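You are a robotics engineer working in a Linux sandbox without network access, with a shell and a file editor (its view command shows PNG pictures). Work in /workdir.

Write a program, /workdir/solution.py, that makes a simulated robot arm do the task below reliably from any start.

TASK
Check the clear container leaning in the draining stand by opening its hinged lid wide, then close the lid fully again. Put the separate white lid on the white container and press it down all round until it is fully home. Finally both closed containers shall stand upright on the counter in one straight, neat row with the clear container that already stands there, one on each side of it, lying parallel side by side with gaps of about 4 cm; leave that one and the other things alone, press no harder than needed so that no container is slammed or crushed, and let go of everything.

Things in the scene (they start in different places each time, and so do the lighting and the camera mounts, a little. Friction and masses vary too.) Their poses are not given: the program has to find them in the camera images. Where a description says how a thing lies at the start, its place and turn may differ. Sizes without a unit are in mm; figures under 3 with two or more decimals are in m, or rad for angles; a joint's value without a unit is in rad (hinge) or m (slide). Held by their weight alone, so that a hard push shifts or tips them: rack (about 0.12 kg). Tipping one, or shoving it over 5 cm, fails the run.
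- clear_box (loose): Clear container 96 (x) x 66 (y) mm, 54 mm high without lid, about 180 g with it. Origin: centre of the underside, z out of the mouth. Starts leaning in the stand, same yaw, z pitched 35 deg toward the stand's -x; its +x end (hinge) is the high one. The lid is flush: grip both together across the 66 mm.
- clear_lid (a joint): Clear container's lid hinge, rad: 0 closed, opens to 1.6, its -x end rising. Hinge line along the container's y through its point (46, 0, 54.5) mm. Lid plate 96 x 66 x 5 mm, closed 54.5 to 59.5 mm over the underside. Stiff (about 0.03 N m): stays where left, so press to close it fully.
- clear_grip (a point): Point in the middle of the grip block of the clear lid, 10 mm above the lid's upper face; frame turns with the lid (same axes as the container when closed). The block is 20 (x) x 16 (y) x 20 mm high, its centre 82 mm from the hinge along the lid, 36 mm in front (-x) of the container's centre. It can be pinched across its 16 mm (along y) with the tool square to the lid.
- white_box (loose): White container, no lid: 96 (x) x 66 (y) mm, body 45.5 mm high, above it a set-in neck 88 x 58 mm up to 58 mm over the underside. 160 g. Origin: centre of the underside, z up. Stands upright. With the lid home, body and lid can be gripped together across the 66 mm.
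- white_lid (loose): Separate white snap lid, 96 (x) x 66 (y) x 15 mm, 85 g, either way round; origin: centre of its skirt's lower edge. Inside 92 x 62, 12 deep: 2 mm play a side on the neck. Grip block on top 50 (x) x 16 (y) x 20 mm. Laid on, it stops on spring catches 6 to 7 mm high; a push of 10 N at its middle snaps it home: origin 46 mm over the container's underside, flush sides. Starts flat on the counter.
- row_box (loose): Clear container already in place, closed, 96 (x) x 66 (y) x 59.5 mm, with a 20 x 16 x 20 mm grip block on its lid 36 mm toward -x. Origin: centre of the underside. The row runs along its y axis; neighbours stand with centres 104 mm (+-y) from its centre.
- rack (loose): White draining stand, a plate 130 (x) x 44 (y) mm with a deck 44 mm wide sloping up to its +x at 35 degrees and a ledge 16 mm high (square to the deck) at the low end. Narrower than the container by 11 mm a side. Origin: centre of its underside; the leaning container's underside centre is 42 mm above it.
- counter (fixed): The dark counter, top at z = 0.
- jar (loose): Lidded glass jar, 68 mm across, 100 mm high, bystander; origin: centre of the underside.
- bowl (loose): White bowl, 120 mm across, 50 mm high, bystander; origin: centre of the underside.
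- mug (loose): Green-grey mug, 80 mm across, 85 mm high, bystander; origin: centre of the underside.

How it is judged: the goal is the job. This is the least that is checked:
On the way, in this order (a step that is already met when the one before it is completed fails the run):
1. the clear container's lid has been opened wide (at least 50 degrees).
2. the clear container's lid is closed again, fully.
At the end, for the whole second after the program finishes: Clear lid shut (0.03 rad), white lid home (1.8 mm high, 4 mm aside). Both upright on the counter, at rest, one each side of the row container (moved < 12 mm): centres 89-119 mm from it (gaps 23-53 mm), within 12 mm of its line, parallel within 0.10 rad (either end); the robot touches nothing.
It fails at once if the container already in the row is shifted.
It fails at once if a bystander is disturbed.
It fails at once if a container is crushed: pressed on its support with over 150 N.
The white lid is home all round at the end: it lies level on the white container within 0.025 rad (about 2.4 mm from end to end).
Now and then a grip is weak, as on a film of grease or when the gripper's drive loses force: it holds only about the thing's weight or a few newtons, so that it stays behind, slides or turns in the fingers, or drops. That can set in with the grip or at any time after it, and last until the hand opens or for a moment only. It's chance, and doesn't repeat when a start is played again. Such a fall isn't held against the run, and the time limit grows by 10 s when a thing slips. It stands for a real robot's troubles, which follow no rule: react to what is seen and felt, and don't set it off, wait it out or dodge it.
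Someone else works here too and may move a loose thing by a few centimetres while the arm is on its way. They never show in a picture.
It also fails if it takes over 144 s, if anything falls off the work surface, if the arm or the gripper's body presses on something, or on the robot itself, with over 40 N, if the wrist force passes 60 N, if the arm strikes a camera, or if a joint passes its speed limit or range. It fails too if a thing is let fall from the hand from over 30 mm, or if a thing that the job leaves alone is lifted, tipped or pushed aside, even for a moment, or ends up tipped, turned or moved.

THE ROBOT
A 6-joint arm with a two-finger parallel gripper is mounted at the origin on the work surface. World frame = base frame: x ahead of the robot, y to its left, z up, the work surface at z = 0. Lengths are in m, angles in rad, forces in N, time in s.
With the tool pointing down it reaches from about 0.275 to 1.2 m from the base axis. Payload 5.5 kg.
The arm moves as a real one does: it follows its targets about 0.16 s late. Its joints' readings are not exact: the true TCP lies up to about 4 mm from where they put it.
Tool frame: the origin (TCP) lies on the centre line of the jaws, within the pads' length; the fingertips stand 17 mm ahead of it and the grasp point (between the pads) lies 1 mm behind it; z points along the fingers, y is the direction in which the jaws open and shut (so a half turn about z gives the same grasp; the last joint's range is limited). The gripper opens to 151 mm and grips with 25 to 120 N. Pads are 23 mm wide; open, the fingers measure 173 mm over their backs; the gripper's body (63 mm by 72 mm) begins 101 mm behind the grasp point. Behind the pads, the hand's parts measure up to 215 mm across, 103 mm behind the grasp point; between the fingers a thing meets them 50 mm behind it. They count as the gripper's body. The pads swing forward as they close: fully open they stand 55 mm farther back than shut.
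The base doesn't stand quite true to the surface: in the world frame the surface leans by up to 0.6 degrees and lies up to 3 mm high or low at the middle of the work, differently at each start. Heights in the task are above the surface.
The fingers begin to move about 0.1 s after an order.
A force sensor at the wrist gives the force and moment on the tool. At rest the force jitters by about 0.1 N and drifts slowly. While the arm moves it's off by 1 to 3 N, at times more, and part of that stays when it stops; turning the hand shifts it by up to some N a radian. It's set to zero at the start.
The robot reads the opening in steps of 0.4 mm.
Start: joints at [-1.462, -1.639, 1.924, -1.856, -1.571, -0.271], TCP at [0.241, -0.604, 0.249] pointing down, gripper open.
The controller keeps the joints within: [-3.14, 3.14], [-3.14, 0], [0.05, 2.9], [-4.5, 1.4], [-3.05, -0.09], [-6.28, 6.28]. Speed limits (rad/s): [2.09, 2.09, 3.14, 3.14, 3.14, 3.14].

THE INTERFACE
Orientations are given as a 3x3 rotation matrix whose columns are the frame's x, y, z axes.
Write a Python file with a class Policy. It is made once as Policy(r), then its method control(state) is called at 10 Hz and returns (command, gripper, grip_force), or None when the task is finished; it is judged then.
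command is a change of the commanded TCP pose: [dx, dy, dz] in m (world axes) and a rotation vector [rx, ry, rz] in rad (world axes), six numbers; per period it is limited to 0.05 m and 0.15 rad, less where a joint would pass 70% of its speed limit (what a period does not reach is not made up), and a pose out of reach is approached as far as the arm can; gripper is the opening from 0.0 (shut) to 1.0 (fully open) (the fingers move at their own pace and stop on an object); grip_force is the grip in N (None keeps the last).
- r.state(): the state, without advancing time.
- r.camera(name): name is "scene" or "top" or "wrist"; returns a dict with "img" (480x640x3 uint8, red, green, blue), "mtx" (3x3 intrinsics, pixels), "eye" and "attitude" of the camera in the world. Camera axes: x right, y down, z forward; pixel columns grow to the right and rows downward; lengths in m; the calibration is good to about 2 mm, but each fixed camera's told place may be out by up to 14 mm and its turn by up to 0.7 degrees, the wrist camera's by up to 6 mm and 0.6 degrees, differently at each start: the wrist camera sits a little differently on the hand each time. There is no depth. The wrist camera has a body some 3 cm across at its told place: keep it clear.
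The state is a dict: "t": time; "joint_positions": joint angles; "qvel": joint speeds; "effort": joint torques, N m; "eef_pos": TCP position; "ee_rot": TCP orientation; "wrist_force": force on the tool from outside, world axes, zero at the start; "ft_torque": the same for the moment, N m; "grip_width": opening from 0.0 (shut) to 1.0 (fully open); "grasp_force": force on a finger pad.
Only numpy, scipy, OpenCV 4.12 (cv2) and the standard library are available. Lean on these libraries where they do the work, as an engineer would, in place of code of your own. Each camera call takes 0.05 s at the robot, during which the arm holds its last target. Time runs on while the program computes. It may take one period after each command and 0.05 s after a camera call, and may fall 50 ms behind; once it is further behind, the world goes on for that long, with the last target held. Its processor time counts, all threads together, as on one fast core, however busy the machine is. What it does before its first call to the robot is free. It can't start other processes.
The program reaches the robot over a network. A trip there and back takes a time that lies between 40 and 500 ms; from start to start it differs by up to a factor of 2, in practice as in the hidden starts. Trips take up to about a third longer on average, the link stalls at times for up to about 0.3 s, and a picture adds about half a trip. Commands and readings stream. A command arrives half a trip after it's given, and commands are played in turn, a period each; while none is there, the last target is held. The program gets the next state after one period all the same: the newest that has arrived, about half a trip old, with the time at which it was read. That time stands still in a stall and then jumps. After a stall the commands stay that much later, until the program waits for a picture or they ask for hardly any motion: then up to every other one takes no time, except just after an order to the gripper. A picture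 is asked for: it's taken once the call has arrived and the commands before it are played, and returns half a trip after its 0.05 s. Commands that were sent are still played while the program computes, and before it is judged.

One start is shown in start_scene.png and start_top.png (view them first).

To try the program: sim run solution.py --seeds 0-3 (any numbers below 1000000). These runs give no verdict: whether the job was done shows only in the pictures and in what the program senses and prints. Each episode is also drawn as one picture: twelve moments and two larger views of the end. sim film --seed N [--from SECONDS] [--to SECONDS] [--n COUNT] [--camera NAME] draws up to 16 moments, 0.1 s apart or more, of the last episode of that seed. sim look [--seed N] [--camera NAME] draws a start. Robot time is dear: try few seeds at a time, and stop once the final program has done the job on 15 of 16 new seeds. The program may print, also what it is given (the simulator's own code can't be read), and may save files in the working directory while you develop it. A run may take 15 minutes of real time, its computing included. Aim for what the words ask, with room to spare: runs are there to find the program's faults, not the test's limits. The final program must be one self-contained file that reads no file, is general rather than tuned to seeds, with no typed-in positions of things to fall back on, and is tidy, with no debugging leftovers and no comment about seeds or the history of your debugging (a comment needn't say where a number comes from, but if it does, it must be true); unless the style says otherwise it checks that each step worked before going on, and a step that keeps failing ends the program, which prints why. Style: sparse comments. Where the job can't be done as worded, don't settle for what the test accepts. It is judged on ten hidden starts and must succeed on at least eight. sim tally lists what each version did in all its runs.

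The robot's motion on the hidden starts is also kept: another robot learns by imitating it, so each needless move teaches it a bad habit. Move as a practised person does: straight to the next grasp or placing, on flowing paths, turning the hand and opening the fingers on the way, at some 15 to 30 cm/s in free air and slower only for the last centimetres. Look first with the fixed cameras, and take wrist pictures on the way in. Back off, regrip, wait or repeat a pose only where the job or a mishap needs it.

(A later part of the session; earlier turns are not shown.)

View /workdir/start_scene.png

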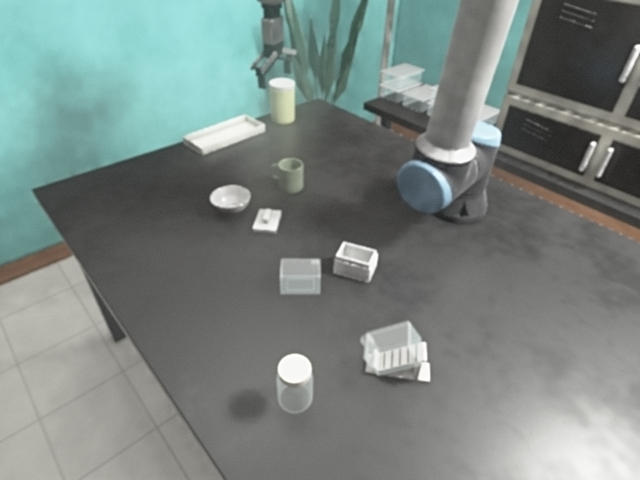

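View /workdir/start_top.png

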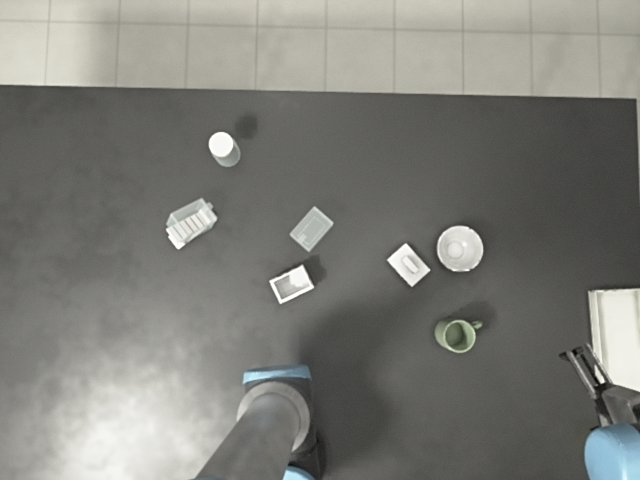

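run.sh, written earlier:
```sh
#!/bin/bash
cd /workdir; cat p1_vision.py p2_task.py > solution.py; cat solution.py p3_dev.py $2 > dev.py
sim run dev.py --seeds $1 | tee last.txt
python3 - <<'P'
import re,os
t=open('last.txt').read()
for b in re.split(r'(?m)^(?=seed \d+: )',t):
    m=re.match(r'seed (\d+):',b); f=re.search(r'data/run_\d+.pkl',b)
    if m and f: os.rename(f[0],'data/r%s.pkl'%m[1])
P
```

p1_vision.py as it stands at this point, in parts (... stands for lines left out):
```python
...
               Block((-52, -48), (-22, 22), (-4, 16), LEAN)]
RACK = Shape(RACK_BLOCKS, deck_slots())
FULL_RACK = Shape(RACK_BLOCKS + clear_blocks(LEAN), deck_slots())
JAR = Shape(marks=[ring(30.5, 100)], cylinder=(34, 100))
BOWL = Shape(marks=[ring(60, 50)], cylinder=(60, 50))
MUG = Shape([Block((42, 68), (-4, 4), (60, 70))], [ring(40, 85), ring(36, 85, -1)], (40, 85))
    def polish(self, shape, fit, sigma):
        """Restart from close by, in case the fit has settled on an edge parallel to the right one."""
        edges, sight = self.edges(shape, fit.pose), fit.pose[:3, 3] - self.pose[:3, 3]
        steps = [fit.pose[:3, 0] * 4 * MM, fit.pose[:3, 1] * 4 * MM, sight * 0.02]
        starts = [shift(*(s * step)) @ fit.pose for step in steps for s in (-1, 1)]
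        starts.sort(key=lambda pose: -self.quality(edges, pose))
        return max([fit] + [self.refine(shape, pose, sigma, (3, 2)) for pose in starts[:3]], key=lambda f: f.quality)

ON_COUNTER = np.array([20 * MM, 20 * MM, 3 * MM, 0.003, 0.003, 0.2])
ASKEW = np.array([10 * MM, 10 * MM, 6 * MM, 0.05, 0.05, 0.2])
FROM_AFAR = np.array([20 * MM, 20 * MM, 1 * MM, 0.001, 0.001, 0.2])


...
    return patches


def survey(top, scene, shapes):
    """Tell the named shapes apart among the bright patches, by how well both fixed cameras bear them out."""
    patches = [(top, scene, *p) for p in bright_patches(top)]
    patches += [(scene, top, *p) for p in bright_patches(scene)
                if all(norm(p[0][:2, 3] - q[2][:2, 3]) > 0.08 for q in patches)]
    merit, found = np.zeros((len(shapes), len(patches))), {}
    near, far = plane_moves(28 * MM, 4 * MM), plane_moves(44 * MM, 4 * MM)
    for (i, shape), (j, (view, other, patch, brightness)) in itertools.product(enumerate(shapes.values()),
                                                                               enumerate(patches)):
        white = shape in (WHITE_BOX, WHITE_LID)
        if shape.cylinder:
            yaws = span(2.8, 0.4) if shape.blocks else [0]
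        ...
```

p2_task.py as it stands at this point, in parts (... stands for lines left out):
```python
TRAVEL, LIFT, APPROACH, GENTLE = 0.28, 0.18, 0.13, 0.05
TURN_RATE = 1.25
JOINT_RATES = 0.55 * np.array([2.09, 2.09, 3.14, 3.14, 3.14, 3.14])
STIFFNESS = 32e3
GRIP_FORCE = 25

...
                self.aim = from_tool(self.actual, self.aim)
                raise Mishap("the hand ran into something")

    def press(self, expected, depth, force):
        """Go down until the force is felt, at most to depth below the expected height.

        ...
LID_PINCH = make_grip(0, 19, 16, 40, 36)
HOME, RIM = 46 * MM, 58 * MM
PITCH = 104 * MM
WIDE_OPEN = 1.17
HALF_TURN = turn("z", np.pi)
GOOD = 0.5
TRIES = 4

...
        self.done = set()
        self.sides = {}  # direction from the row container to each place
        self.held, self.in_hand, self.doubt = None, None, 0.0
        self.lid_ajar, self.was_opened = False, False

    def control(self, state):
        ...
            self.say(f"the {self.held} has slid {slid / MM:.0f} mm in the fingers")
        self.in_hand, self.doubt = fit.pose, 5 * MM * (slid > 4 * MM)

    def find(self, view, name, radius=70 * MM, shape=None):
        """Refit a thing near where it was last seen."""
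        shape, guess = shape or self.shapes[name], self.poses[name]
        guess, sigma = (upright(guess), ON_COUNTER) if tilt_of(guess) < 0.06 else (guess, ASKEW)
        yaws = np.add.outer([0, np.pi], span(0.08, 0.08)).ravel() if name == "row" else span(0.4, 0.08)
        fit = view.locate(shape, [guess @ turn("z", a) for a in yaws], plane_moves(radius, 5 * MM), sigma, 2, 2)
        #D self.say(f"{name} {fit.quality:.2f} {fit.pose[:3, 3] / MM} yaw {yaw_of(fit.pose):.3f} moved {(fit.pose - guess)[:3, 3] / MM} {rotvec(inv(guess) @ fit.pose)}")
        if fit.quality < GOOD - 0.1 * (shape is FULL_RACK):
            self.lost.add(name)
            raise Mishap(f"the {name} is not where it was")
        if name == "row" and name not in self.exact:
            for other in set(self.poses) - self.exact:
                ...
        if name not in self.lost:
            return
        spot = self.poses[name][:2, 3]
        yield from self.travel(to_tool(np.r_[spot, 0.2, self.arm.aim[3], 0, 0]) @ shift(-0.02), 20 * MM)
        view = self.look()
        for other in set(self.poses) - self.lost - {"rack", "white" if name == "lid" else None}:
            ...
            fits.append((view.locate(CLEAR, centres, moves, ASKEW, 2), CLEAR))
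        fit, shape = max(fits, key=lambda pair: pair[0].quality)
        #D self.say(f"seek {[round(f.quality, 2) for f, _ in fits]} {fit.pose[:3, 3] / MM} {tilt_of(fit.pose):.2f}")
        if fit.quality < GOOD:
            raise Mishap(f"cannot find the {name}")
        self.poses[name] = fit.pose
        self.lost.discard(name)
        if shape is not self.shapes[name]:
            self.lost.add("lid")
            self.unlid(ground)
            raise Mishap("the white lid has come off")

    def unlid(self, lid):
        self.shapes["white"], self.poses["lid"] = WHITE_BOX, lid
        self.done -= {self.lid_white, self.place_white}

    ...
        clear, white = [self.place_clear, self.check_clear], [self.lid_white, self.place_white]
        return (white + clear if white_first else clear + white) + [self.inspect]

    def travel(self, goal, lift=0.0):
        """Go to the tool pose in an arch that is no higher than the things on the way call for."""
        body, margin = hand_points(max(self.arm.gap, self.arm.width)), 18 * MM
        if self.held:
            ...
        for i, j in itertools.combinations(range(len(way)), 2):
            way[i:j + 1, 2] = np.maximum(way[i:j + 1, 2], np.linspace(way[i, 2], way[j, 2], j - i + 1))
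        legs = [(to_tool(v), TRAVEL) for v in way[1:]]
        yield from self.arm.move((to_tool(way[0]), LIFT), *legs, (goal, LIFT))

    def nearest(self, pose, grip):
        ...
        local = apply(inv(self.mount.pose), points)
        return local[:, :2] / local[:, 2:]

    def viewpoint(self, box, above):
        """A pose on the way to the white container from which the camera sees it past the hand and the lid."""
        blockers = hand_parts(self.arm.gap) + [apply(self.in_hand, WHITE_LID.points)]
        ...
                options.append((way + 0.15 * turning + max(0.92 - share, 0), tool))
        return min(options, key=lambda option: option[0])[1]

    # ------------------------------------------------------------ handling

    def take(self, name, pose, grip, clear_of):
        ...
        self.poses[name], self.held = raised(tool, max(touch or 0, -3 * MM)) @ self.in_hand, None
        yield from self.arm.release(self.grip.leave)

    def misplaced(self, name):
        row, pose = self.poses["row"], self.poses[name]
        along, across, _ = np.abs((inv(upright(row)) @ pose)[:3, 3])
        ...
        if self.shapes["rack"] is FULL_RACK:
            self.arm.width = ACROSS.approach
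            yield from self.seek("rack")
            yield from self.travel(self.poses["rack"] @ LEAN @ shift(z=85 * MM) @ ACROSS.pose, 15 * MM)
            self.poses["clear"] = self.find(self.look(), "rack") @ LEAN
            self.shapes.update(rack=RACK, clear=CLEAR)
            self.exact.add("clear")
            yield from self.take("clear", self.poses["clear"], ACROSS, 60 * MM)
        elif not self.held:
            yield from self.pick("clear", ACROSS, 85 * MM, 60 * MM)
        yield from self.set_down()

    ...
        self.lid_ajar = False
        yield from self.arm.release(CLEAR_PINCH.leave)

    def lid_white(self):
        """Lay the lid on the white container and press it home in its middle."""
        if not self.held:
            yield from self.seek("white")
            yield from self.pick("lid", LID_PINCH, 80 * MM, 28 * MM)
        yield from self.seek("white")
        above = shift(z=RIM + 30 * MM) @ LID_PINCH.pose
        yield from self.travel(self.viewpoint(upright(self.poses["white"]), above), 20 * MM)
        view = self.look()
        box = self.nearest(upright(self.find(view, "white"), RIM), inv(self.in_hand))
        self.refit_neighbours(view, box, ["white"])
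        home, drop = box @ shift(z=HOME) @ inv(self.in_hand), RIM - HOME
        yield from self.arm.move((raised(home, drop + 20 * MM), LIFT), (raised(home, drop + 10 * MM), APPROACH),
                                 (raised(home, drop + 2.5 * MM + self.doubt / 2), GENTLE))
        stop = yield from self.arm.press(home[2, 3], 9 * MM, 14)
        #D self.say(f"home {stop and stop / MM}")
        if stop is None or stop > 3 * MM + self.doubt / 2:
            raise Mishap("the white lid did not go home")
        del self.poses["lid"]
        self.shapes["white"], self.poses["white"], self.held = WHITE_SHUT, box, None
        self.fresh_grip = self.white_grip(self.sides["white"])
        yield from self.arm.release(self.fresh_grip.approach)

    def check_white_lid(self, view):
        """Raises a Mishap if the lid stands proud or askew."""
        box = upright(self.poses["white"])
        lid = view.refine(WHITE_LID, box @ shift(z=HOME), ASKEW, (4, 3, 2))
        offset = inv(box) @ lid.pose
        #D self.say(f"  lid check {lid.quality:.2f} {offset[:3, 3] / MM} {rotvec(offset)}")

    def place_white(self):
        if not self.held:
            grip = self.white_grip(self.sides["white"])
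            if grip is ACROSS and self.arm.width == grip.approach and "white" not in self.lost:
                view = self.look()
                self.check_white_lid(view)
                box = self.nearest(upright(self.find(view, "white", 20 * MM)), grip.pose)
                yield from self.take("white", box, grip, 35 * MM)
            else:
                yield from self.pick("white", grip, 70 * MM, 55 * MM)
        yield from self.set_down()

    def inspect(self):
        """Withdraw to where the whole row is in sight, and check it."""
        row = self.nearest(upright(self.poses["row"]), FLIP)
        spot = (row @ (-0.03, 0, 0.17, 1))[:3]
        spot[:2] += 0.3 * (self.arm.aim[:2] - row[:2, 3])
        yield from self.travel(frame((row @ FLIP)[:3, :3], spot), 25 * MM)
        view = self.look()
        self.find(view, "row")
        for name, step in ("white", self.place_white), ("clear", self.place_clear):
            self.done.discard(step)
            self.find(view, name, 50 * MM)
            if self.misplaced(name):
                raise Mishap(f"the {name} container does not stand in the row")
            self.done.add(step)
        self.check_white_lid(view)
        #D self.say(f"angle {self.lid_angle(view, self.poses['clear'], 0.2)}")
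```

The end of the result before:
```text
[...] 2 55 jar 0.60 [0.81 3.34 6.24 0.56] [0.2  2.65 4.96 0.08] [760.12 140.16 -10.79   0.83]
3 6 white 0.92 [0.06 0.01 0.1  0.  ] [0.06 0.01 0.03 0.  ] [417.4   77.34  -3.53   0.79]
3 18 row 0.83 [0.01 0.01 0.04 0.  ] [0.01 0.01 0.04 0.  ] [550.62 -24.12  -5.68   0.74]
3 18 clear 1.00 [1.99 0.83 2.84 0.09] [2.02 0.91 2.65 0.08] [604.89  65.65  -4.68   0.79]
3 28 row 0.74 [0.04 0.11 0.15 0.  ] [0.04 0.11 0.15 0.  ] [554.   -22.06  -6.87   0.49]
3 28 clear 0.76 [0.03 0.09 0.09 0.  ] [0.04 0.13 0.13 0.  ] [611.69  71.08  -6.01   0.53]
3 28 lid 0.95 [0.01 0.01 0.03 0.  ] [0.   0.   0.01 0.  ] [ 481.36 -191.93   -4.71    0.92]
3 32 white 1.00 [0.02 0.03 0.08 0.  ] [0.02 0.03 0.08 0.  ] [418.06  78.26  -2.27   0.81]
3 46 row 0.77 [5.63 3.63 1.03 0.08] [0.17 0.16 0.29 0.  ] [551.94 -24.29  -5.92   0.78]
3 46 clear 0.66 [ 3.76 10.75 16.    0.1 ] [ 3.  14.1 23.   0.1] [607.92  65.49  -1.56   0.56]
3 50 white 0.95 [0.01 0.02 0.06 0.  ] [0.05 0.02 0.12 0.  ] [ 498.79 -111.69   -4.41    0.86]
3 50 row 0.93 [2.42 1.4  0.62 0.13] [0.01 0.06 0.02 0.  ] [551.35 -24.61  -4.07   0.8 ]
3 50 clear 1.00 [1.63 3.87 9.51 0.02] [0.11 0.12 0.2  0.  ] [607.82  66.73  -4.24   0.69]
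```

```bash
cd /workdir; python3 - <<'E'
def rep(a,b):
    global s
    assert s.count(a)==1,(s.count(a),a)
    s=s.replace(a,b)
def between(a,b,new):
    global s
    i=s.index(a); j=s.index(b,i); s=s[:i]+new+s[j:]
s=open('p1_vision.py').read()
rep("ring(30.5, 100)","ring(30, 100)")
rep("sight * 0.02]","sight * 0.02][:2 + (sigma[2] > 2 * MM)]".replace("[:2 + (sigma[2] > 2 * MM)]",""))
rep("        steps = [fit.pose[:3, 0] * 4 * MM, fit.pose[:3, 1] * 4 * MM, sight * 0.02]\n","        steps = [fit.pose[:3, 0] * 4 * MM, fit.pose[:3, 1] * 4 * MM, sight / norm(sight) * 2 * sigma[2]]\n")
rep('''def survey(top, scene, shapes):
    """Tell the named shapes apart among the bright patches, by how well both fixed cameras bear them out."""
''','''def survey(top, scene, shapes, taken=()):
    """Tell the named shapes apart among the bright patches away from the taken poses, using both fixed cameras."""
''')
rep("    merit, found = np","    patches = [p for p in patches if all(norm(p[2][:2, 3] - pose[:2, 3]) > 0.05 for pose in taken)]\n    merit, found = np")
rep("shape in (WHITE_BOX, WHITE_LID)","shape in (WHITE_BOX, WHITE_LID, WHITE_SHUT)")
rep("FROM_AFAR = ","LEVEL_KNOWN = "); s=s.replace("FROM_AFAR","LEVEL_KNOWN")
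open('p1_vision.py','w').write(s)

s=open('p2_task.py').read()
s=s.replace("FROM_AFAR","LEVEL_KNOWN")
rep("STIFFNESS = 32e3","STIFFNESS = 15e3  # of a gripped thing against the counter, N/m")
between("    def press(","    def grip(",'''    def press(self, expected, depth, force, snag=np.inf):
        """Go down until the force is felt, at most to depth below the expected height.

        Returns how far above the expected height that was, or None. Higher than snag above it, a light
        touch is enough to stop. The command leads the measured height by only a millimetre or two,
        which bounds the force whatever the link's delay.
        """
        floor = expected - depth
        for _ in range(300):
            z, push = self.state["eef_pos"][2], self.state["wrist_force"][2] - self.rest
            limit = 4 if z > expected + snag else force
            if push > limit + 4 * (z > self.aim[2] + 3 * MM):
                self.aim[2] = z + (push - 2 * limit) / STIFFNESS * (push > 2 * limit)
                yield from self.tick()
                return z - expected
            if z < floor + 0.5 * MM:
                break
            lead = np.clip(0.6 * (z - expected), 1.2 * MM, 2.6 * MM)
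            self.aim[2] = max(min(self.aim[2], z - lead), self.aim[2] - lead / 4, floor)
            yield from self.tick()
        return None

''')
rep("self.lid_ajar, self.was_opened = False, False","self.grip = None\n        self.lid_ajar, self.was_opened, self.lid_proud = False, False, False")
rep('''    def find(self, view, name, radius=70 * MM, shape=None):''','''    def find(self, view, name, radius=70 * MM, shape=None, sigma=ON_COUNTER):''')
rep("(upright(guess), ON_COUNTER) if","(upright(guess), sigma) if")
rep("plane_moves(radius, 5 * MM), sigma, 2, 2)\n","plane_moves(radius, 5 * MM), sigma, 2, 2)\n        fit = view.polish(shape, fit, sigma)\n")
rep('''            self.lost.add(name)
            raise Mishap(f"the {name} is not where''','''            self.lost |= {name} - {"row"}
            raise Mishap(f"the {name} is not where''')
rep('''        if fit.quality < GOOD:
            raise Mishap(f"cannot find the {name}")
''','''        if fit.quality < GOOD:
            known = [pose for other, pose in self.poses.items() if other not in self.lost]
            fits = survey(View(self.r.camera("top")), View(self.r.camera("scene")), {name: self.shapes[name]}, known)
            if fits:
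                self.poses[name] = fits[name].pose
            raise Mishap(f"cannot find the {name}")
''')
rep('''        self.lost.discard(name)
        if shape is not self.shapes[name]:
            self.lost.add("lid")
            self.unlid(ground)
            raise Mishap("the white lid has come off")

    def unlid(self, lid):
        self.shapes["white"], self.poses["lid"] = WHITE_BOX, lid
        self.done -= {self.lid_white, self.place_white}
''','''        self.lost.discard(name)
        self.lid_proud |= shape is WHITE_SHUT
        if shape is not self.shapes[name]:
            self.shapes["white"], self.poses["lid"] = WHITE_BOX, ground
            self.lost.add("lid")
            self.done -= {self.lid_white, self.place_white}
            raise Mishap("the white lid has come off")
''')
rep('''    def travel(self, goal, lift=0.0):
        """Go to the tool pose in an arch that is no higher than the things on the way call for."""''','''    def travel(self, goal, *then, lift=0.0):
        """Go to the tool pose, or as low over it as is safe, in an arch no higher than needed; then more legs."""''')
rep("*legs, (goal, LIFT))","*legs, *then)")
between("    def viewpoint(","    # ------------------------------------------------------------ handling",'''    def viewpoint(self, name, goals):
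        """A pose on the way to one of the goals from which the camera sees the thing past the hand and its load."""
        load = apply(self.in_hand, self.shapes[self.held].points)
        hulls = [Delaunay(self.sight(part)) for part in hand_parts(self.arm.gap) + [load]]
        points = apply(self.poses[name], self.shapes[name].points[::3] * (1.1, 1.15, 1))
        offsets, options = grid(span(0.1, 0.02), span(0.1, 0.02), [0]), []
        for goal in goals:
            rays = self.sight(apply(inv(goal), (points - offsets[:, None]).reshape(-1, 3)))
            seen = np.all([h.find_simplex(rays) < 0 for h in hulls] + [(np.abs(rays) < (0.62, 0.48)).all(1)], 0)
            under = self.clearance((apply(goal, load[::6]) + offsets[:, None]).reshape(-1, 3))
            way = norm(goal[:2, 3] + offsets[:, :2] - self.arm.aim[:2], axis=1) + 1.3 * norm(offsets, axis=1)
            cost = (way + 0.15 * abs(from_tool(goal, self.arm.aim)[3] - self.arm.aim[3])
                    + np.maximum(0.9 - seen.reshape(len(offsets), -1).mean(1), 0)
                    + 3 * np.maximum(28 * MM - under.reshape(len(offsets), -1).min(1), 0))
            options.append((cost.min(), shift(*offsets[cost.argmin()]) @ goal))
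        return min(options, key=lambda option: option[0])[1]

    def look_past_load(self, name, goals, lift):
        """Carry the load toward one of goals(), locating the thing on the way; look again if it was half hidden."""
        for _ in range(2):
            yield from self.travel(self.viewpoint(name, goals()), lift=lift)
            view, lift = self.look(), 0.0
            pose = self.find(view, name)
            if view.shows(view.project(apply(pose, view.edges(self.shapes[name], pose).point))).mean() > 0.6:
                break
        return view

''')
between("    def take(","    def misplaced(",'''    def take(self, name, pose, grip):
        """Line up with the thing, come straight in along the fingers, and close them."""
        goal = pose @ grip.pose
        offset = (inv(goal) @ self.arm.tool)[:3, 3]
        lined_up = goal @ shift(z=offset[2] * (0.8 if norm(offset[:2]) < 30 * MM else 1))
        yield from self.arm.move((lined_up, LIFT), (goal @ shift(z=-8 * MM), APPROACH), (goal, GENTLE))
        self.in_hand, self.grip = inv(grip.pose), grip
        yield from self.arm.grip(grip.thickness)
        self.held = name

    def pick(self, name, grip):
        """Go to a thing, look at it from above, and take it."""
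        def facing(pose):
            pose = upright(pose) if tilt_of(pose) < 0.06 else pose
            return pose if tilt_of(pose) > 0.06 and name == "clear" else self.nearest(pose, grip.pose)

        self.arm.width = grip.approach
        yield from self.seek(name)
        yield from self.travel(facing(self.poses[name]) @ grip.pose @ shift(-15 * MM, 0, -80 * MM), lift=15 * MM)
        yield from self.take(name, facing(self.find(self.look(), name)), grip)

    def set_down(self):
        """Carry the held container to its place in the row, stand it there by touch and let go."""
        name = self.held

        def goal():
            place, room = self.slot(name, self.sides[name], self.grip)
            return (self.nearest(place, inv(self.in_hand)) if name == "white" else place) @ inv(self.in_hand), room

        view = yield from self.look_past_load("row", lambda: [raised(goal()[0], 75 * MM)], 25 * MM)
        self.refit_neighbours(view, goal()[0] @ self.in_hand, ["row"])
        tool, room = goal()
        #D self.say(f"room {room / MM:.1f}")
        if room < MM:
            raise Mishap("its place in the row is not free")
        above = 4.5 * MM + self.doubt
        yield from self.travel(raised(tool, 50 * MM + self.doubt), (raised(tool, above + 8 * MM), APPROACH),
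                               (raised(tool, above), GENTLE))
        touch = yield from self.arm.press(tool[2, 3] + MM, 20 * MM, 2.5)
        #D self.say(f"touch {touch and touch / MM}")
        self.poses[name], self.held = raised(tool, max(touch or 0, -3 * MM) + MM) @ self.in_hand, None
        yield from self.arm.release(self.grip.leave)

''')
rep("@ ACROSS.pose, 15 * MM)","@ ACROSS.pose, lift=15 * MM)")
rep('self.poses["clear"], ACROSS, 60 * MM)','self.poses["clear"], ACROSS)')
rep('ACROSS, 85 * MM, 60 * MM)','ACROSS)')
rep("@ shift(-0.02), 20 * MM)","@ shift(-0.02), lift=20 * MM)")
between("    def lid_white(","    def inspect(",'''    def lid_white(self):
        """Lay the lid on the white container and press it home in its middle."""
        if not self.held:
            yield from self.seek("white")
            yield from self.pick("lid", LID_PINCH)
        yield from self.seek("white")

        def goals():
            above = shift(z=RIM + 30 * MM) @ inv(self.in_hand)
            return [upright(self.poses["white"]) @ way_round @ above for way_round in (np.eye(4), HALF_TURN)]

        view = yield from self.look_past_load("white", goals, 20 * MM)
        box = self.nearest(upright(self.poses["white"], RIM), inv(self.in_hand))
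        self.refit_neighbours(view, box, ["white"])
        home, rim = box @ shift(z=HOME) @ inv(self.in_hand), RIM - HOME
        yield from self.travel(raised(home, rim + 29 * MM), (raised(home, rim + 10 * MM), APPROACH),
                               (raised(home, rim + 2.5 * MM + self.doubt / 2), GENTLE))
        stop = yield from self.arm.press(home[2, 3], 9 * MM, SNAP, snag=9 * MM + self.doubt / 4)
        #D self.say(f"home {stop and stop / MM}")
        if stop is None or stop > 2.5 * MM + self.doubt / 4:
            raise Mishap("the white lid did not go home")
        del self.poses["lid"]
        self.shapes["white"], self.poses["white"], self.held, self.lid_proud = WHITE_SHUT, box, None, False
        grip = self.white_grip(self.sides["white"])
        yield from self.arm.release(grip.approach if grip is ACROSS else LID_PINCH.leave)

    def press_white_again(self):
        """Seat a lid that may have been jolted up."""
        yield from self.pick("white", LID_PINCH._replace(pose=shift(z=HOME) @ LID_PINCH.pose))
        self.held = None
        stop = yield from self.arm.press(self.arm.aim[2], 13 * MM, SNAP)
        if stop is None:
            raise Mishap("the white lid gave no resistance")
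        self.poses["white"], self.lid_proud = raised(upright(self.poses["white"]), stop + MM), False
        yield from self.arm.release(LID_PINCH.leave)

    def check_white_lid(self, view):
        box = upright(self.poses["white"])
        offset = inv(box @ shift(z=HOME)) @ view.refine(WHITE_LID, box @ shift(z=HOME), ASKEW, (4, 3, 2)).pose
        #D self.say(f"  lid check {offset[:3, 3] / MM} {rotvec(offset)}")
        if offset[2, 3] > 3 * MM or tilt_of(offset) > 0.04:
            self.lid_proud = True
            raise Mishap("the white lid is not level with its container")

    def place_white(self):
        if not self.held:
            yield from self.seek("white")
            if self.lid_proud:
                yield from self.press_white_again()
            grip = self.white_grip(self.sides["white"])
            if grip is ACROSS and self.arm.width == grip.approach:  # still over the lid that was just pressed
                view = self.look()
                self.check_white_lid(view)
                box = self.nearest(upright(self.find(view, "white", 20 * MM)), grip.pose)
                yield from self.take("white", box, grip)
            else:
                yield from self.pick("white", grip)
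        yield from self.set_down()

''')
rep("spot), 25 * MM)","spot), lift=25 * MM)")
rep("self.find(view, name, 50 * MM)","self.find(view, name, 50 * MM, sigma=LEVEL_KNOWN)")
rep('''        self.check_white_lid(view)
        #D self.say(f"angle {self.lid_angle(view, self.poses['clear'], 0.2)}")
''','''        #D self.say(f"angle {self.lid_angle(view, self.poses['clear'], 0.2)}")
''')
rep("WIDE_OPEN = 1.17\n","WIDE_OPEN = 1.17\nSNAP = 14\n")
open('p2_task.py','w').write(s)
E
sed -i 's/APEX = True/APEX = False/' p3_dev.py; ./run.sh 4-9
```

```text
seed 4: ran (59.53 s, 3.12 s of it while the program computed)
  peaks (forces smoothed over 0.04 s; joint_speed as a share of its limit): {'wrist_N': 16.97, 'joint_speed': 0.54}
  printed:
    data/run_1799219222011127.pkl
       1.8 s  plan 1 False 15.4
       7.0 s  rack 0.76 [523.203 224.195   0.312] yaw 2.004 moved [8.206 0.138 0.012] [-0.005 -0.003  0.007]
      11.9 s  held 0.38 0.52 [-2.772  0.296 -0.225] [ 0.001  0.    -0.001] | [-3.7    0.453 -3.429] [-0.001  0.049  0.001]
      11.9 s  the clear has slid 7 mm in the fingers
      11.9 s  row 0.82 [ 618.249 -155.002   -2.501] yaw 1.253 moved [11.712 -2.402 -3.105] [ 0.003  0.    -3.133]
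      13.2 s  held 0.52 0.52 [-0.028 -0.016 -0.087] [-0.  0.  0.] | [-0.038 -0.022 -0.108] [-0.001  0.002 -0.   ]
      13.2 s  row 0.79 [ 618.387 -154.586   -0.616] yaw 1.254 moved [0.121 0.319 1.886] [ 0.009 -0.     0.001]
      13.2 s  room 15.5
      17.8 s  touch -1.8197385641091357
      19.8 s  clear 0.81 [ 718.015 -187.569   -1.362] yaw 1.260 moved [ 0.366 -0.402  0.076] [ 0.002 -0.     0.007]
      19.8 s  angle 0.0 0.0
      19.8 s    clear in row: 0.3 104.5 0.007
      26.8 s  shut 0.2399344103719836
      29.3 s  lid 0.33 [ 541.422 -315.04     5.332] yaw -1.824 moved [ 23.309 -37.608   8.314] [ 0.    -0.002  0.002]
      29.3 s  lid_white: the lid is not where it was
      31.7 s  seek [np.float64(0.94), np.float64(0.64)] [ 530.563 -297.739    4.859] 0.12
      35.2 s  lid 0.92 [ 532.686 -298.899    1.852] yaw 2.889 moved [ 2.123 -1.16  -3.007] [-0.039  0.072 -0.   ]
      39.2 s  held 0.79 0.79 [ 0.672 -0.742  0.366] [-0.001 -0.004 -0.002] | [ 0.727 -0.657  4.287] [-0.     0.153 -0.002]
      39.2 s  white 0.82 [505.426 -98.843   2.012] yaw -0.829 moved [-0.138 -2.621  5.422] [-0.003  0.005  0.006]
      47.3 s  home 0.6446519512601501
      48.5 s    lid check [-0.83   0.91   0.337] [ 0.006 -0.002  0.005]
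      48.5 s  white 0.89 [ 505.846 -100.272    2.084] yaw 2.318 moved [ 0.107 -1.305  0.072] [-0.     0.001  0.005]
      52.4 s  held 0.70 0.72 [-0.23   0.455 -0.563] [0.001 0.006 0.005] | [-0.276  0.474 -0.666] [0.001 0.007 0.005]
      52.4 s  row 0.80 [ 619.698 -155.259    0.082] yaw -1.886 moved [ 0.866 -0.513  0.7  ] [-0.005 -0.007 -3.14 ]
      52.4 s  room 15.4
      55.6 s  touch 1.0478298994756468
      57.8 s  row 0.82 [ 618.973 -154.977   -0.345] yaw -1.887 moved [-0.57   0.08  -0.427] [-0.003 -0.006 -0.   ]
      57.8 s  white 0.63 [ 521.413 -123.244    2.139] yaw 1.255 moved [ 0.735 -0.463  0.009] [ 0.001  0.001 -0.001]
      57.8 s    white in row: 0.4 102.7 -0.000
      57.8 s  clear 0.80 [ 718.477 -187.617   -1.22 ] yaw 1.260 moved [ 0.384 -0.017  0.143] [ 0.     0.001 -0.001]
      57.8 s    clear in row: 0.4 104.6 0.005
      57.8 s  angle 0.0
      57.8 s  done
seed 5: ran (48.51 s, 1.99 s of it while the program computed)
  peaks (forces smoothed over 0.04 s; joint_speed as a share of its limit): {'wrist_N': 16.54, 'joint_speed': 0.54}
  printed:
    data/run_1799219221970164.pkl
       1.4 s  plan -1 False 15.3
       6.8 s  rack 0.85 [566.854 297.868  -0.731] yaw 2.278 moved [-0.042  4.098 -0.818] [-0.014 -0.008  0.013]
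      12.1 s  held 0.48 0.48 [ 0.05   0.302 -0.528] [ 0.002 -0.001  0.001] | [ 0.032  0.263 -1.089] [ 0.002 -0.006  0.002]
      12.1 s  row 0.79 [556.211 -81.523  -4.387] yaw 1.722 moved [ 3.361  1.515 -4.421] [ 0.005 -0.005  0.012]
      12.1 s  room 15.4
      15.6 s  touch -0.5664299287015048
      17.4 s  clear 0.82 [659.359 -65.275  -4.728] yaw -1.419 moved [ 0.068  0.815 -0.773] [0.    0.005 0.001]
      17.4 s  angle 0.0 0.0
      17.4 s    clear in row: 0.8 104.2 0.001
      24.0 s  shut 0.4572494080702233
      26.5 s  lid 0.92 [423.566 134.03    0.819] yaw -2.813 moved [-1.759 -0.635  4.071] [-0.003  0.004  0.008]
      30.7 s  held 0.84 0.84 [-0.032  0.351 -1.207] [ 0.001 -0.002  0.002] | [-0.031  0.334 -1.378] [-0.    -0.004  0.002]
      30.7 s  white 0.81 [ 448.882 -244.279   -2.661] yaw -1.451 moved [ 1.536 -4.651  2.283] [ 0.006 -0.002  0.002]
      37.6 s  home -0.845744579732105
      38.6 s    lid check [ 0.519  0.428 -0.217] [0.002 0.003 0.003]
      38.6 s  white 0.91 [ 448.949 -244.165   -3.205] yaw -1.448 moved [ 0.436  0.059 -0.542] [0.001 0.006 0.003]
      41.9 s  held 0.68 0.69 [-0.281  0.453 -0.756] [0.002 0.003 0.005] | [-0.325  0.481 -1.031] [0.003 0.004 0.005]
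      41.9 s  row 0.70 [557.756 -81.963  -3.919] yaw 1.717 moved [ 1.282 -0.225  0.47 ] [-0.006 -0.009 -0.005]
      41.9 s  room 15.4
      44.9 s  touch 0.5430826503949188
      46.9 s  row 0.80 [556.799 -81.041  -4.477] yaw 1.718 moved [-0.722  1.4   -0.555] [-0.004 -0.017  0.   ]
      46.9 s  white 0.78 [455.386 -96.834  -2.736] yaw -1.427 moved [ 0.752  0.779 -0.357] [-0.002  0.002 -0.002]
      46.9 s    white in row: 0.1 102.4 -0.003
      46.9 s  clear 0.71 [662.131 -67.417  -5.721] yaw -1.417 moved [ 2.74  -1.9   -0.992] [-0.001  0.002  0.002]
      46.9 s    clear in row: 1.1 106.4 0.007
      46.9 s  angle 0.0
      46.9 s  done
seed 6: ran (50.68 s, 2.06 s of it while the program computed)
  peaks (forces smoothed over 0.04 s; joint_speed as a share of its limit): {'wrist_N': 16.7, 'joint_speed': 0.39}
  printed:
    data/run_1799219221891891.pkl
       1.6 s  plan 1 False 15.3
       6.9 s  rack 0.84 [600.863 250.523   1.144] yaw 1.896 moved [ 7.251  4.964 -0.539] [ 0.009 -0.009 -0.016]
      12.1 s  held 0.52 0.55 [ 0.244  0.058 -0.872] [-0.001  0.001 -0.002] | [ 0.232  0.029 -1.275] [-0.001 -0.003 -0.003]
      12.1 s  row 0.79 [ 666.412 -178.072   -1.515] yaw -0.307 moved [ 3.629  5.578 -2.523] [-0.004  0.005 -0.01 ]
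      12.1 s  room 15.4
      16.0 s  touch -0.26199004084694055
      17.9 s  clear 0.78 [697.997 -78.764  -1.721] yaw -0.305 moved [-0.154  0.049 -0.943] [0.001 0.003 0.002]
      17.9 s  angle 0.0 0.0
      17.9 s    clear in row: 0.2 104.0 0.002
      25.0 s  shut 0.23475295210315106
      27.3 s  lid 0.79 [524.984 -74.043   2.104] yaw -1.092 moved [3.561 2.207 3.586] [-0.001  0.004 -0.014]
      31.2 s  held 0.74 0.79 [ 0.471  0.335 -0.883] [ 0.     0.002 -0.002] | [-2.425  0.368  2.027] [-0.001  0.174 -0.008]
      31.2 s  white 0.85 [ 548.85  -341.802   -0.381] yaw -1.410 moved [1.512 2.85  1.266] [-0.001  0.002 -0.007]
      38.1 s  home 0.9575098663142517
      39.3 s    lid check [0.403 0.267 1.227] [0.005 0.004 0.006]
      39.3 s  white 0.89 [ 549.255 -342.332    0.921] yaw -1.404 moved [ 0.327 -0.428  1.302] [ 0.001 -0.     0.005]
      43.1 s  held 0.67 0.67 [-0.253  0.402 -0.887] [-0.     0.004 -0.002] | [-0.32   0.288 -1.171] [-0.002  0.005 -0.002]
      43.1 s  row 0.77 [ 667.843 -177.303   -1.361] yaw -0.311 moved [1.136 0.642 0.154] [ 0.009  0.002 -0.004]
      43.1 s  room 15.5
      46.8 s  touch 0.051476585647171336
      49.0 s  row 0.79 [ 666.878 -177.595   -2.109] yaw -0.309 moved [-0.942  0.179 -0.745] [0.003 0.009 0.003]
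      49.0 s  white 0.78 [ 636.013 -275.863   -0.116] yaw -0.305 moved [0.05  0.911 0.196] [0.003 0.    0.006]
      49.0 s    white in row: 0.0 102.9 0.004
      49.0 s  clear 0.66 [699.836 -77.51   -3.008] yaw -0.305 moved [ 1.699  1.34  -1.287] [-0.001  0.001  0.   ]
      49.0 s    clear in row: 0.5 105.5 0.004
      49.0 s  angle 0.0
      49.0 s  done
seed 7: ran (52.28 s, 1.87 s of it while the program computed)
  peaks (forces smoothed over 0.04 s; joint_speed as a share of its limit): {'wrist_N': 18.05, 'joint_speed': 0.52}
  printed:
    data/run_1799219221898434.pkl
       1.8 s  plan 1 False 15.4
       6.8 s  rack 0.83 [426.367 257.841   0.658] yaw 2.346 moved [5.924 5.727 0.27 ] [-0.021 -0.001 -0.008]
      11.4 s  held 0.50 0.52 [ 0.439  0.373 -0.435] [ 0.001  0.    -0.001] | [ 0.401  0.407 -0.705] [ 0.003  0.    -0.001]
      11.4 s  row 0.80 [651.491   1.274  -0.339] yaw 0.939 moved [ 1.976  2.192 -0.198] [-0.002 -0.001 -0.004]
      11.4 s    neighbour white 0.84 [0.694 0.189 2.217]
      11.4 s  room 15.4
      15.5 s  touch -0.3110874350569573
      17.4 s  clear 0.81 [567.667  62.639  -0.074] yaw 0.942 moved [ 0.225 -0.024 -0.424] [ 0.001 -0.007  0.003]
      17.4 s  angle 0.0 0.0
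      17.4 s    clear in row: 0.1 103.8 0.003
      24.6 s  shut 0.24722880304521577
      27.5 s  lid 0.77 [ 525.564 -327.817   -0.66 ] yaw -2.689 moved [-0.499 -0.023 -1.708] [-0.001 -0.007 -0.004]
      32.7 s  held 0.88 0.80 [-0.858  0.471 -2.158] [ 0.001 -0.     0.009] | [-1.042  0.411  1.595] [0.001 0.173 0.01 ]
      32.7 s  white 0.83 [443.64   69.362   1.133] yaw -0.632 moved [ 1.013 -0.523 -0.275] [0.01  0.004 0.003]
      32.7 s    neighbour clear 0.70 [ 3.32   0.17  -0.292]
      39.9 s  home 0.07274763309000898
      41.1 s    lid check [-0.642 -0.279  0.865] [ 0.01  -0.    -0.003]
      41.1 s  white 0.90 [444.647  68.429   1.398] yaw 2.507 moved [ 1.157 -0.326  0.268] [ 0.     0.004 -0.002]
      45.8 s  held 0.63 0.64 [-0.084  0.625 -0.26 ] [-0.     0.009  0.002] | [-0.114  0.663 -0.06 ] [0.    0.014 0.002]
      45.8 s  row 0.81 [650.5     1.45   -1.352] yaw 0.944 moved [-0.896  0.169 -1.012] [ 0.002 -0.003  0.004]
      45.8 s  room 15.4
      48.5 s  touch 1.4410704897946172
      50.6 s  row 0.81 [650.731   1.345  -0.559] yaw 0.943 moved [0.252 0.052 0.793] [-0.     0.    -0.001]
      50.6 s  white 0.86 [734.41  -60.086   1.237] yaw 0.947 moved [-0.295 -0.371  0.148] [ 0.001 -0.001  0.003]
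      50.6 s    white in row: 0.5 103.8 0.004
      50.6 s  clear 0.78 [567.299  62.684  -0.957] yaw 0.947 moved [-3.514  0.204 -0.589] [ 0.    -0.001  0.008]
      50.6 s    clear in row: 0.6 103.5 0.004
      50.6 s  angle 0.0
      50.6 s  done
seed 8: ran (52.47 s, 2.02 s of it while the program computed)
  peaks (forces smoothed over 0.04 s; joint_speed as a share of its limit): {'wrist_N': 18.69, 'joint_speed': 0.54}; upsets: ['white_box was moved 16 mm at 32.2 s']
  printed:
    data/run_1799219291447968.pkl
       1.7 s  plan 1 False 5.5
       7.4 s  rack 0.78 [381.436 430.269  -2.238] yaw 2.877 moved [-1.94   9.808 -3.078] [-0.017 -0.004  0.008]
      12.8 s  held 0.45 0.45 [ 0.422 -0.055 -0.553] [ 0.002 -0.     0.002] | [ 0.92   0.252 -3.475] [ 0.005 -0.094  0.002]
      12.8 s  row 0.79 [621.731 -20.564  -3.225] yaw -1.166 moved [-1.262  8.352 -3.568] [-0.008  0.002  0.009]
      12.8 s    neighbour jar 0.64 [ 0.721  1.27  -0.102]
      12.8 s  room 5.4
      16.8 s  touch -0.5238977444530779
      18.7 s  clear 0.80 [718.021  16.464  -3.56 ] yaw -1.168 moved [ 0.358  0.912 -0.809] [ 0.001 -0.003 -0.002]
      18.7 s  angle 0.0 0.0
      18.7 s    clear in row: 3.8 102.7 -0.002
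      25.7 s  shut 0.33195512386402504
      28.8 s  lid 0.82 [ 559.329 -331.887    0.032] yaw -0.735 moved [ 3.839 -1.62   2.55 ] [-0.002  0.     0.002]
      33.0 s  held 0.83 0.84 [-0.213  0.214 -1.383] [ 0.001 -0.003  0.002] | [-0.212  0.195 -1.554] [ 0.001 -0.006  0.002]
      33.0 s  white 0.85 [436.227 -83.234   0.927] yaw -0.495 moved [11.882  9.644  4.282] [0.    0.    0.001]
      40.7 s  home -0.9113184670451885
      41.8 s    lid check [ 0.544 -0.05  -0.437] [-0.001  0.003 -0.   ]
      41.8 s  white 0.89 [436.824 -83.477   0.7  ] yaw -0.495 moved [ 0.588 -0.238 -0.227] [ 0.001  0.    -0.001]
      45.3 s  held 0.64 0.65 [-0.362  0.418 -0.953] [-0.001  0.003 -0.005] | [-0.755  0.182 -1.336] [-0.004  0.007 -0.005]
      45.3 s  row 0.77 [623.424 -20.91   -2.376] yaw -1.172 moved [ 1.282 -0.408  0.851] [ 0.005  0.    -0.006]
      45.3 s  room 15.4
      48.7 s  touch 0.6403413196152674
      50.8 s  row 0.79 [622.473 -20.019  -2.806] yaw -1.169 moved [-0.732  0.987 -0.43 ] [ 0.001 -0.     0.004]
      50.8 s  white 0.89 [527.024 -60.247  -0.885] yaw -1.166 moved [-0.334  1.126 -0.149] [-0.003  0.002  0.006]
      50.8 s    white in row: 0.3 103.5 0.003
      50.8 s  clear 0.65 [719.449  15.547  -3.194] yaw -1.167 moved [ 1.531 -1.057  0.366] [-0.     0.     0.001]
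      50.8 s    clear in row: 5.2 103.2 0.002
      50.8 s  angle 0.0
      50.8 s  done
seed 9: ran (53.52 s, 2.45 s of it while the program computed)
  peaks (forces smoothed over 0.04 s; joint_speed as a share of its limit): {'wrist_N': 18.76, 'joint_speed': 0.52}; upsets: ['white_box was moved 22 mm at 32.3 s']
  printed:
    data/run_1799219295292572.pkl
       1.6 s  plan -1 False 15.4
       7.3 s  rack 0.85 [491.386 308.818  -4.267] yaw 2.731 moved [-15.352  -2.225  -4.081] [-0.003 -0.011  0.006]
      12.4 s  held 0.48 0.50 [-0.654  0.323 -1.094] [0.001 0.    0.003] | [-0.717  0.291 -1.74 ] [ 0.002 -0.003  0.004]
      12.4 s  row 0.74 [ 642.516 -139.929   -4.241] yaw -2.293 moved [-10.349  -4.779  -4.868] [ 0.002 -0.003  0.   ]
      12.4 s    neighbour lid 0.84 [-0.582  1.256  2.631]
      12.4 s  room 15.4
      16.8 s  touch -1.20010247545968
      18.9 s  clear 0.80 [565.028 -71.056  -3.413] yaw 0.847 moved [ 0.552 -0.043  1.028] [ 0.001 -0.004 -0.002]
      18.9 s  angle 0.0 0.0
      18.9 s    clear in row: 0.3 103.6 -0.002
      25.8 s  shut 0.32642662619096485
      28.3 s  lid 0.88 [495.978  59.125  -1.548] yaw -1.031 moved [-2.079  1.208 -0.41 ] [-0.    -0.005  0.002]
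      32.9 s  held 0.86 0.88 [-1.431  0.407 -1.284] [ 0.001 -0.003  0.003] | [-1.345  0.339 -1.932] [ 0.    -0.017  0.003]
      32.9 s  white 0.77 [ 381.902 -321.035    0.898] yaw -2.537 moved [-18.927 -13.675   5.967] [ 0.006 -0.005  0.008]
      40.7 s  home -1.1496141024632534
      41.8 s    lid check [ 0.117  0.406 -1.073] [-0.001 -0.003  0.002]
      41.8 s  white 0.89 [ 381.732 -321.234    0.047] yaw -2.535 moved [-0.198 -0.625 -0.849] [-0.    -0.006  0.002]
      46.1 s  held 0.59 0.62 [-0.502 -0.001 -0.429] [-0.001 -0.001  0.005] | [-0.697 -0.084 -1.849] [-0.003 -0.004  0.006]
      46.1 s  row 0.73 [ 641.703 -139.591   -4.403] yaw -2.294 moved [-0.838  0.138 -0.162] [-0.006 -0.004 -0.001]
      46.1 s  room 15.4
      49.6 s  touch -0.2460495337093596
      51.7 s  row 0.77 [ 641.243 -139.64    -4.018] yaw -2.289 moved [-0.828 -0.015  0.386] [-0.007 -0.01   0.005]
      51.7 s  white 0.78 [ 719.623 -208.975   -2.532] yaw -2.294 moved [-0.427 -0.536  1.118] [ 0.001 -0.003 -0.001]
      51.7 s    white in row: 1.1 104.3 -0.005
      51.7 s  clear 0.72 [564.832 -70.455  -3.727] yaw 0.846 moved [-0.131  0.787 -0.314] [ 0.     0.002 -0.001]
      51.7 s    clear in row: 1.3 103.4 -0.007
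      51.7 s  angle 0.0
      51.7 s  done
seed 4 drawn, picture: /workdir/pics/film_37_4.png
seed 5 drawn, picture: /workdir/pics/film_37_5.png
seed 6 drawn, picture: /workdir/pics/film_37_6.png
seed 7 drawn, picture: /workdir/pics/film_37_7.png
seed 8 drawn, picture: /workdir/pics/film_37_8.png
seed 9 drawn, picture: /workdir/pics/film_37_9.png
6 run
```

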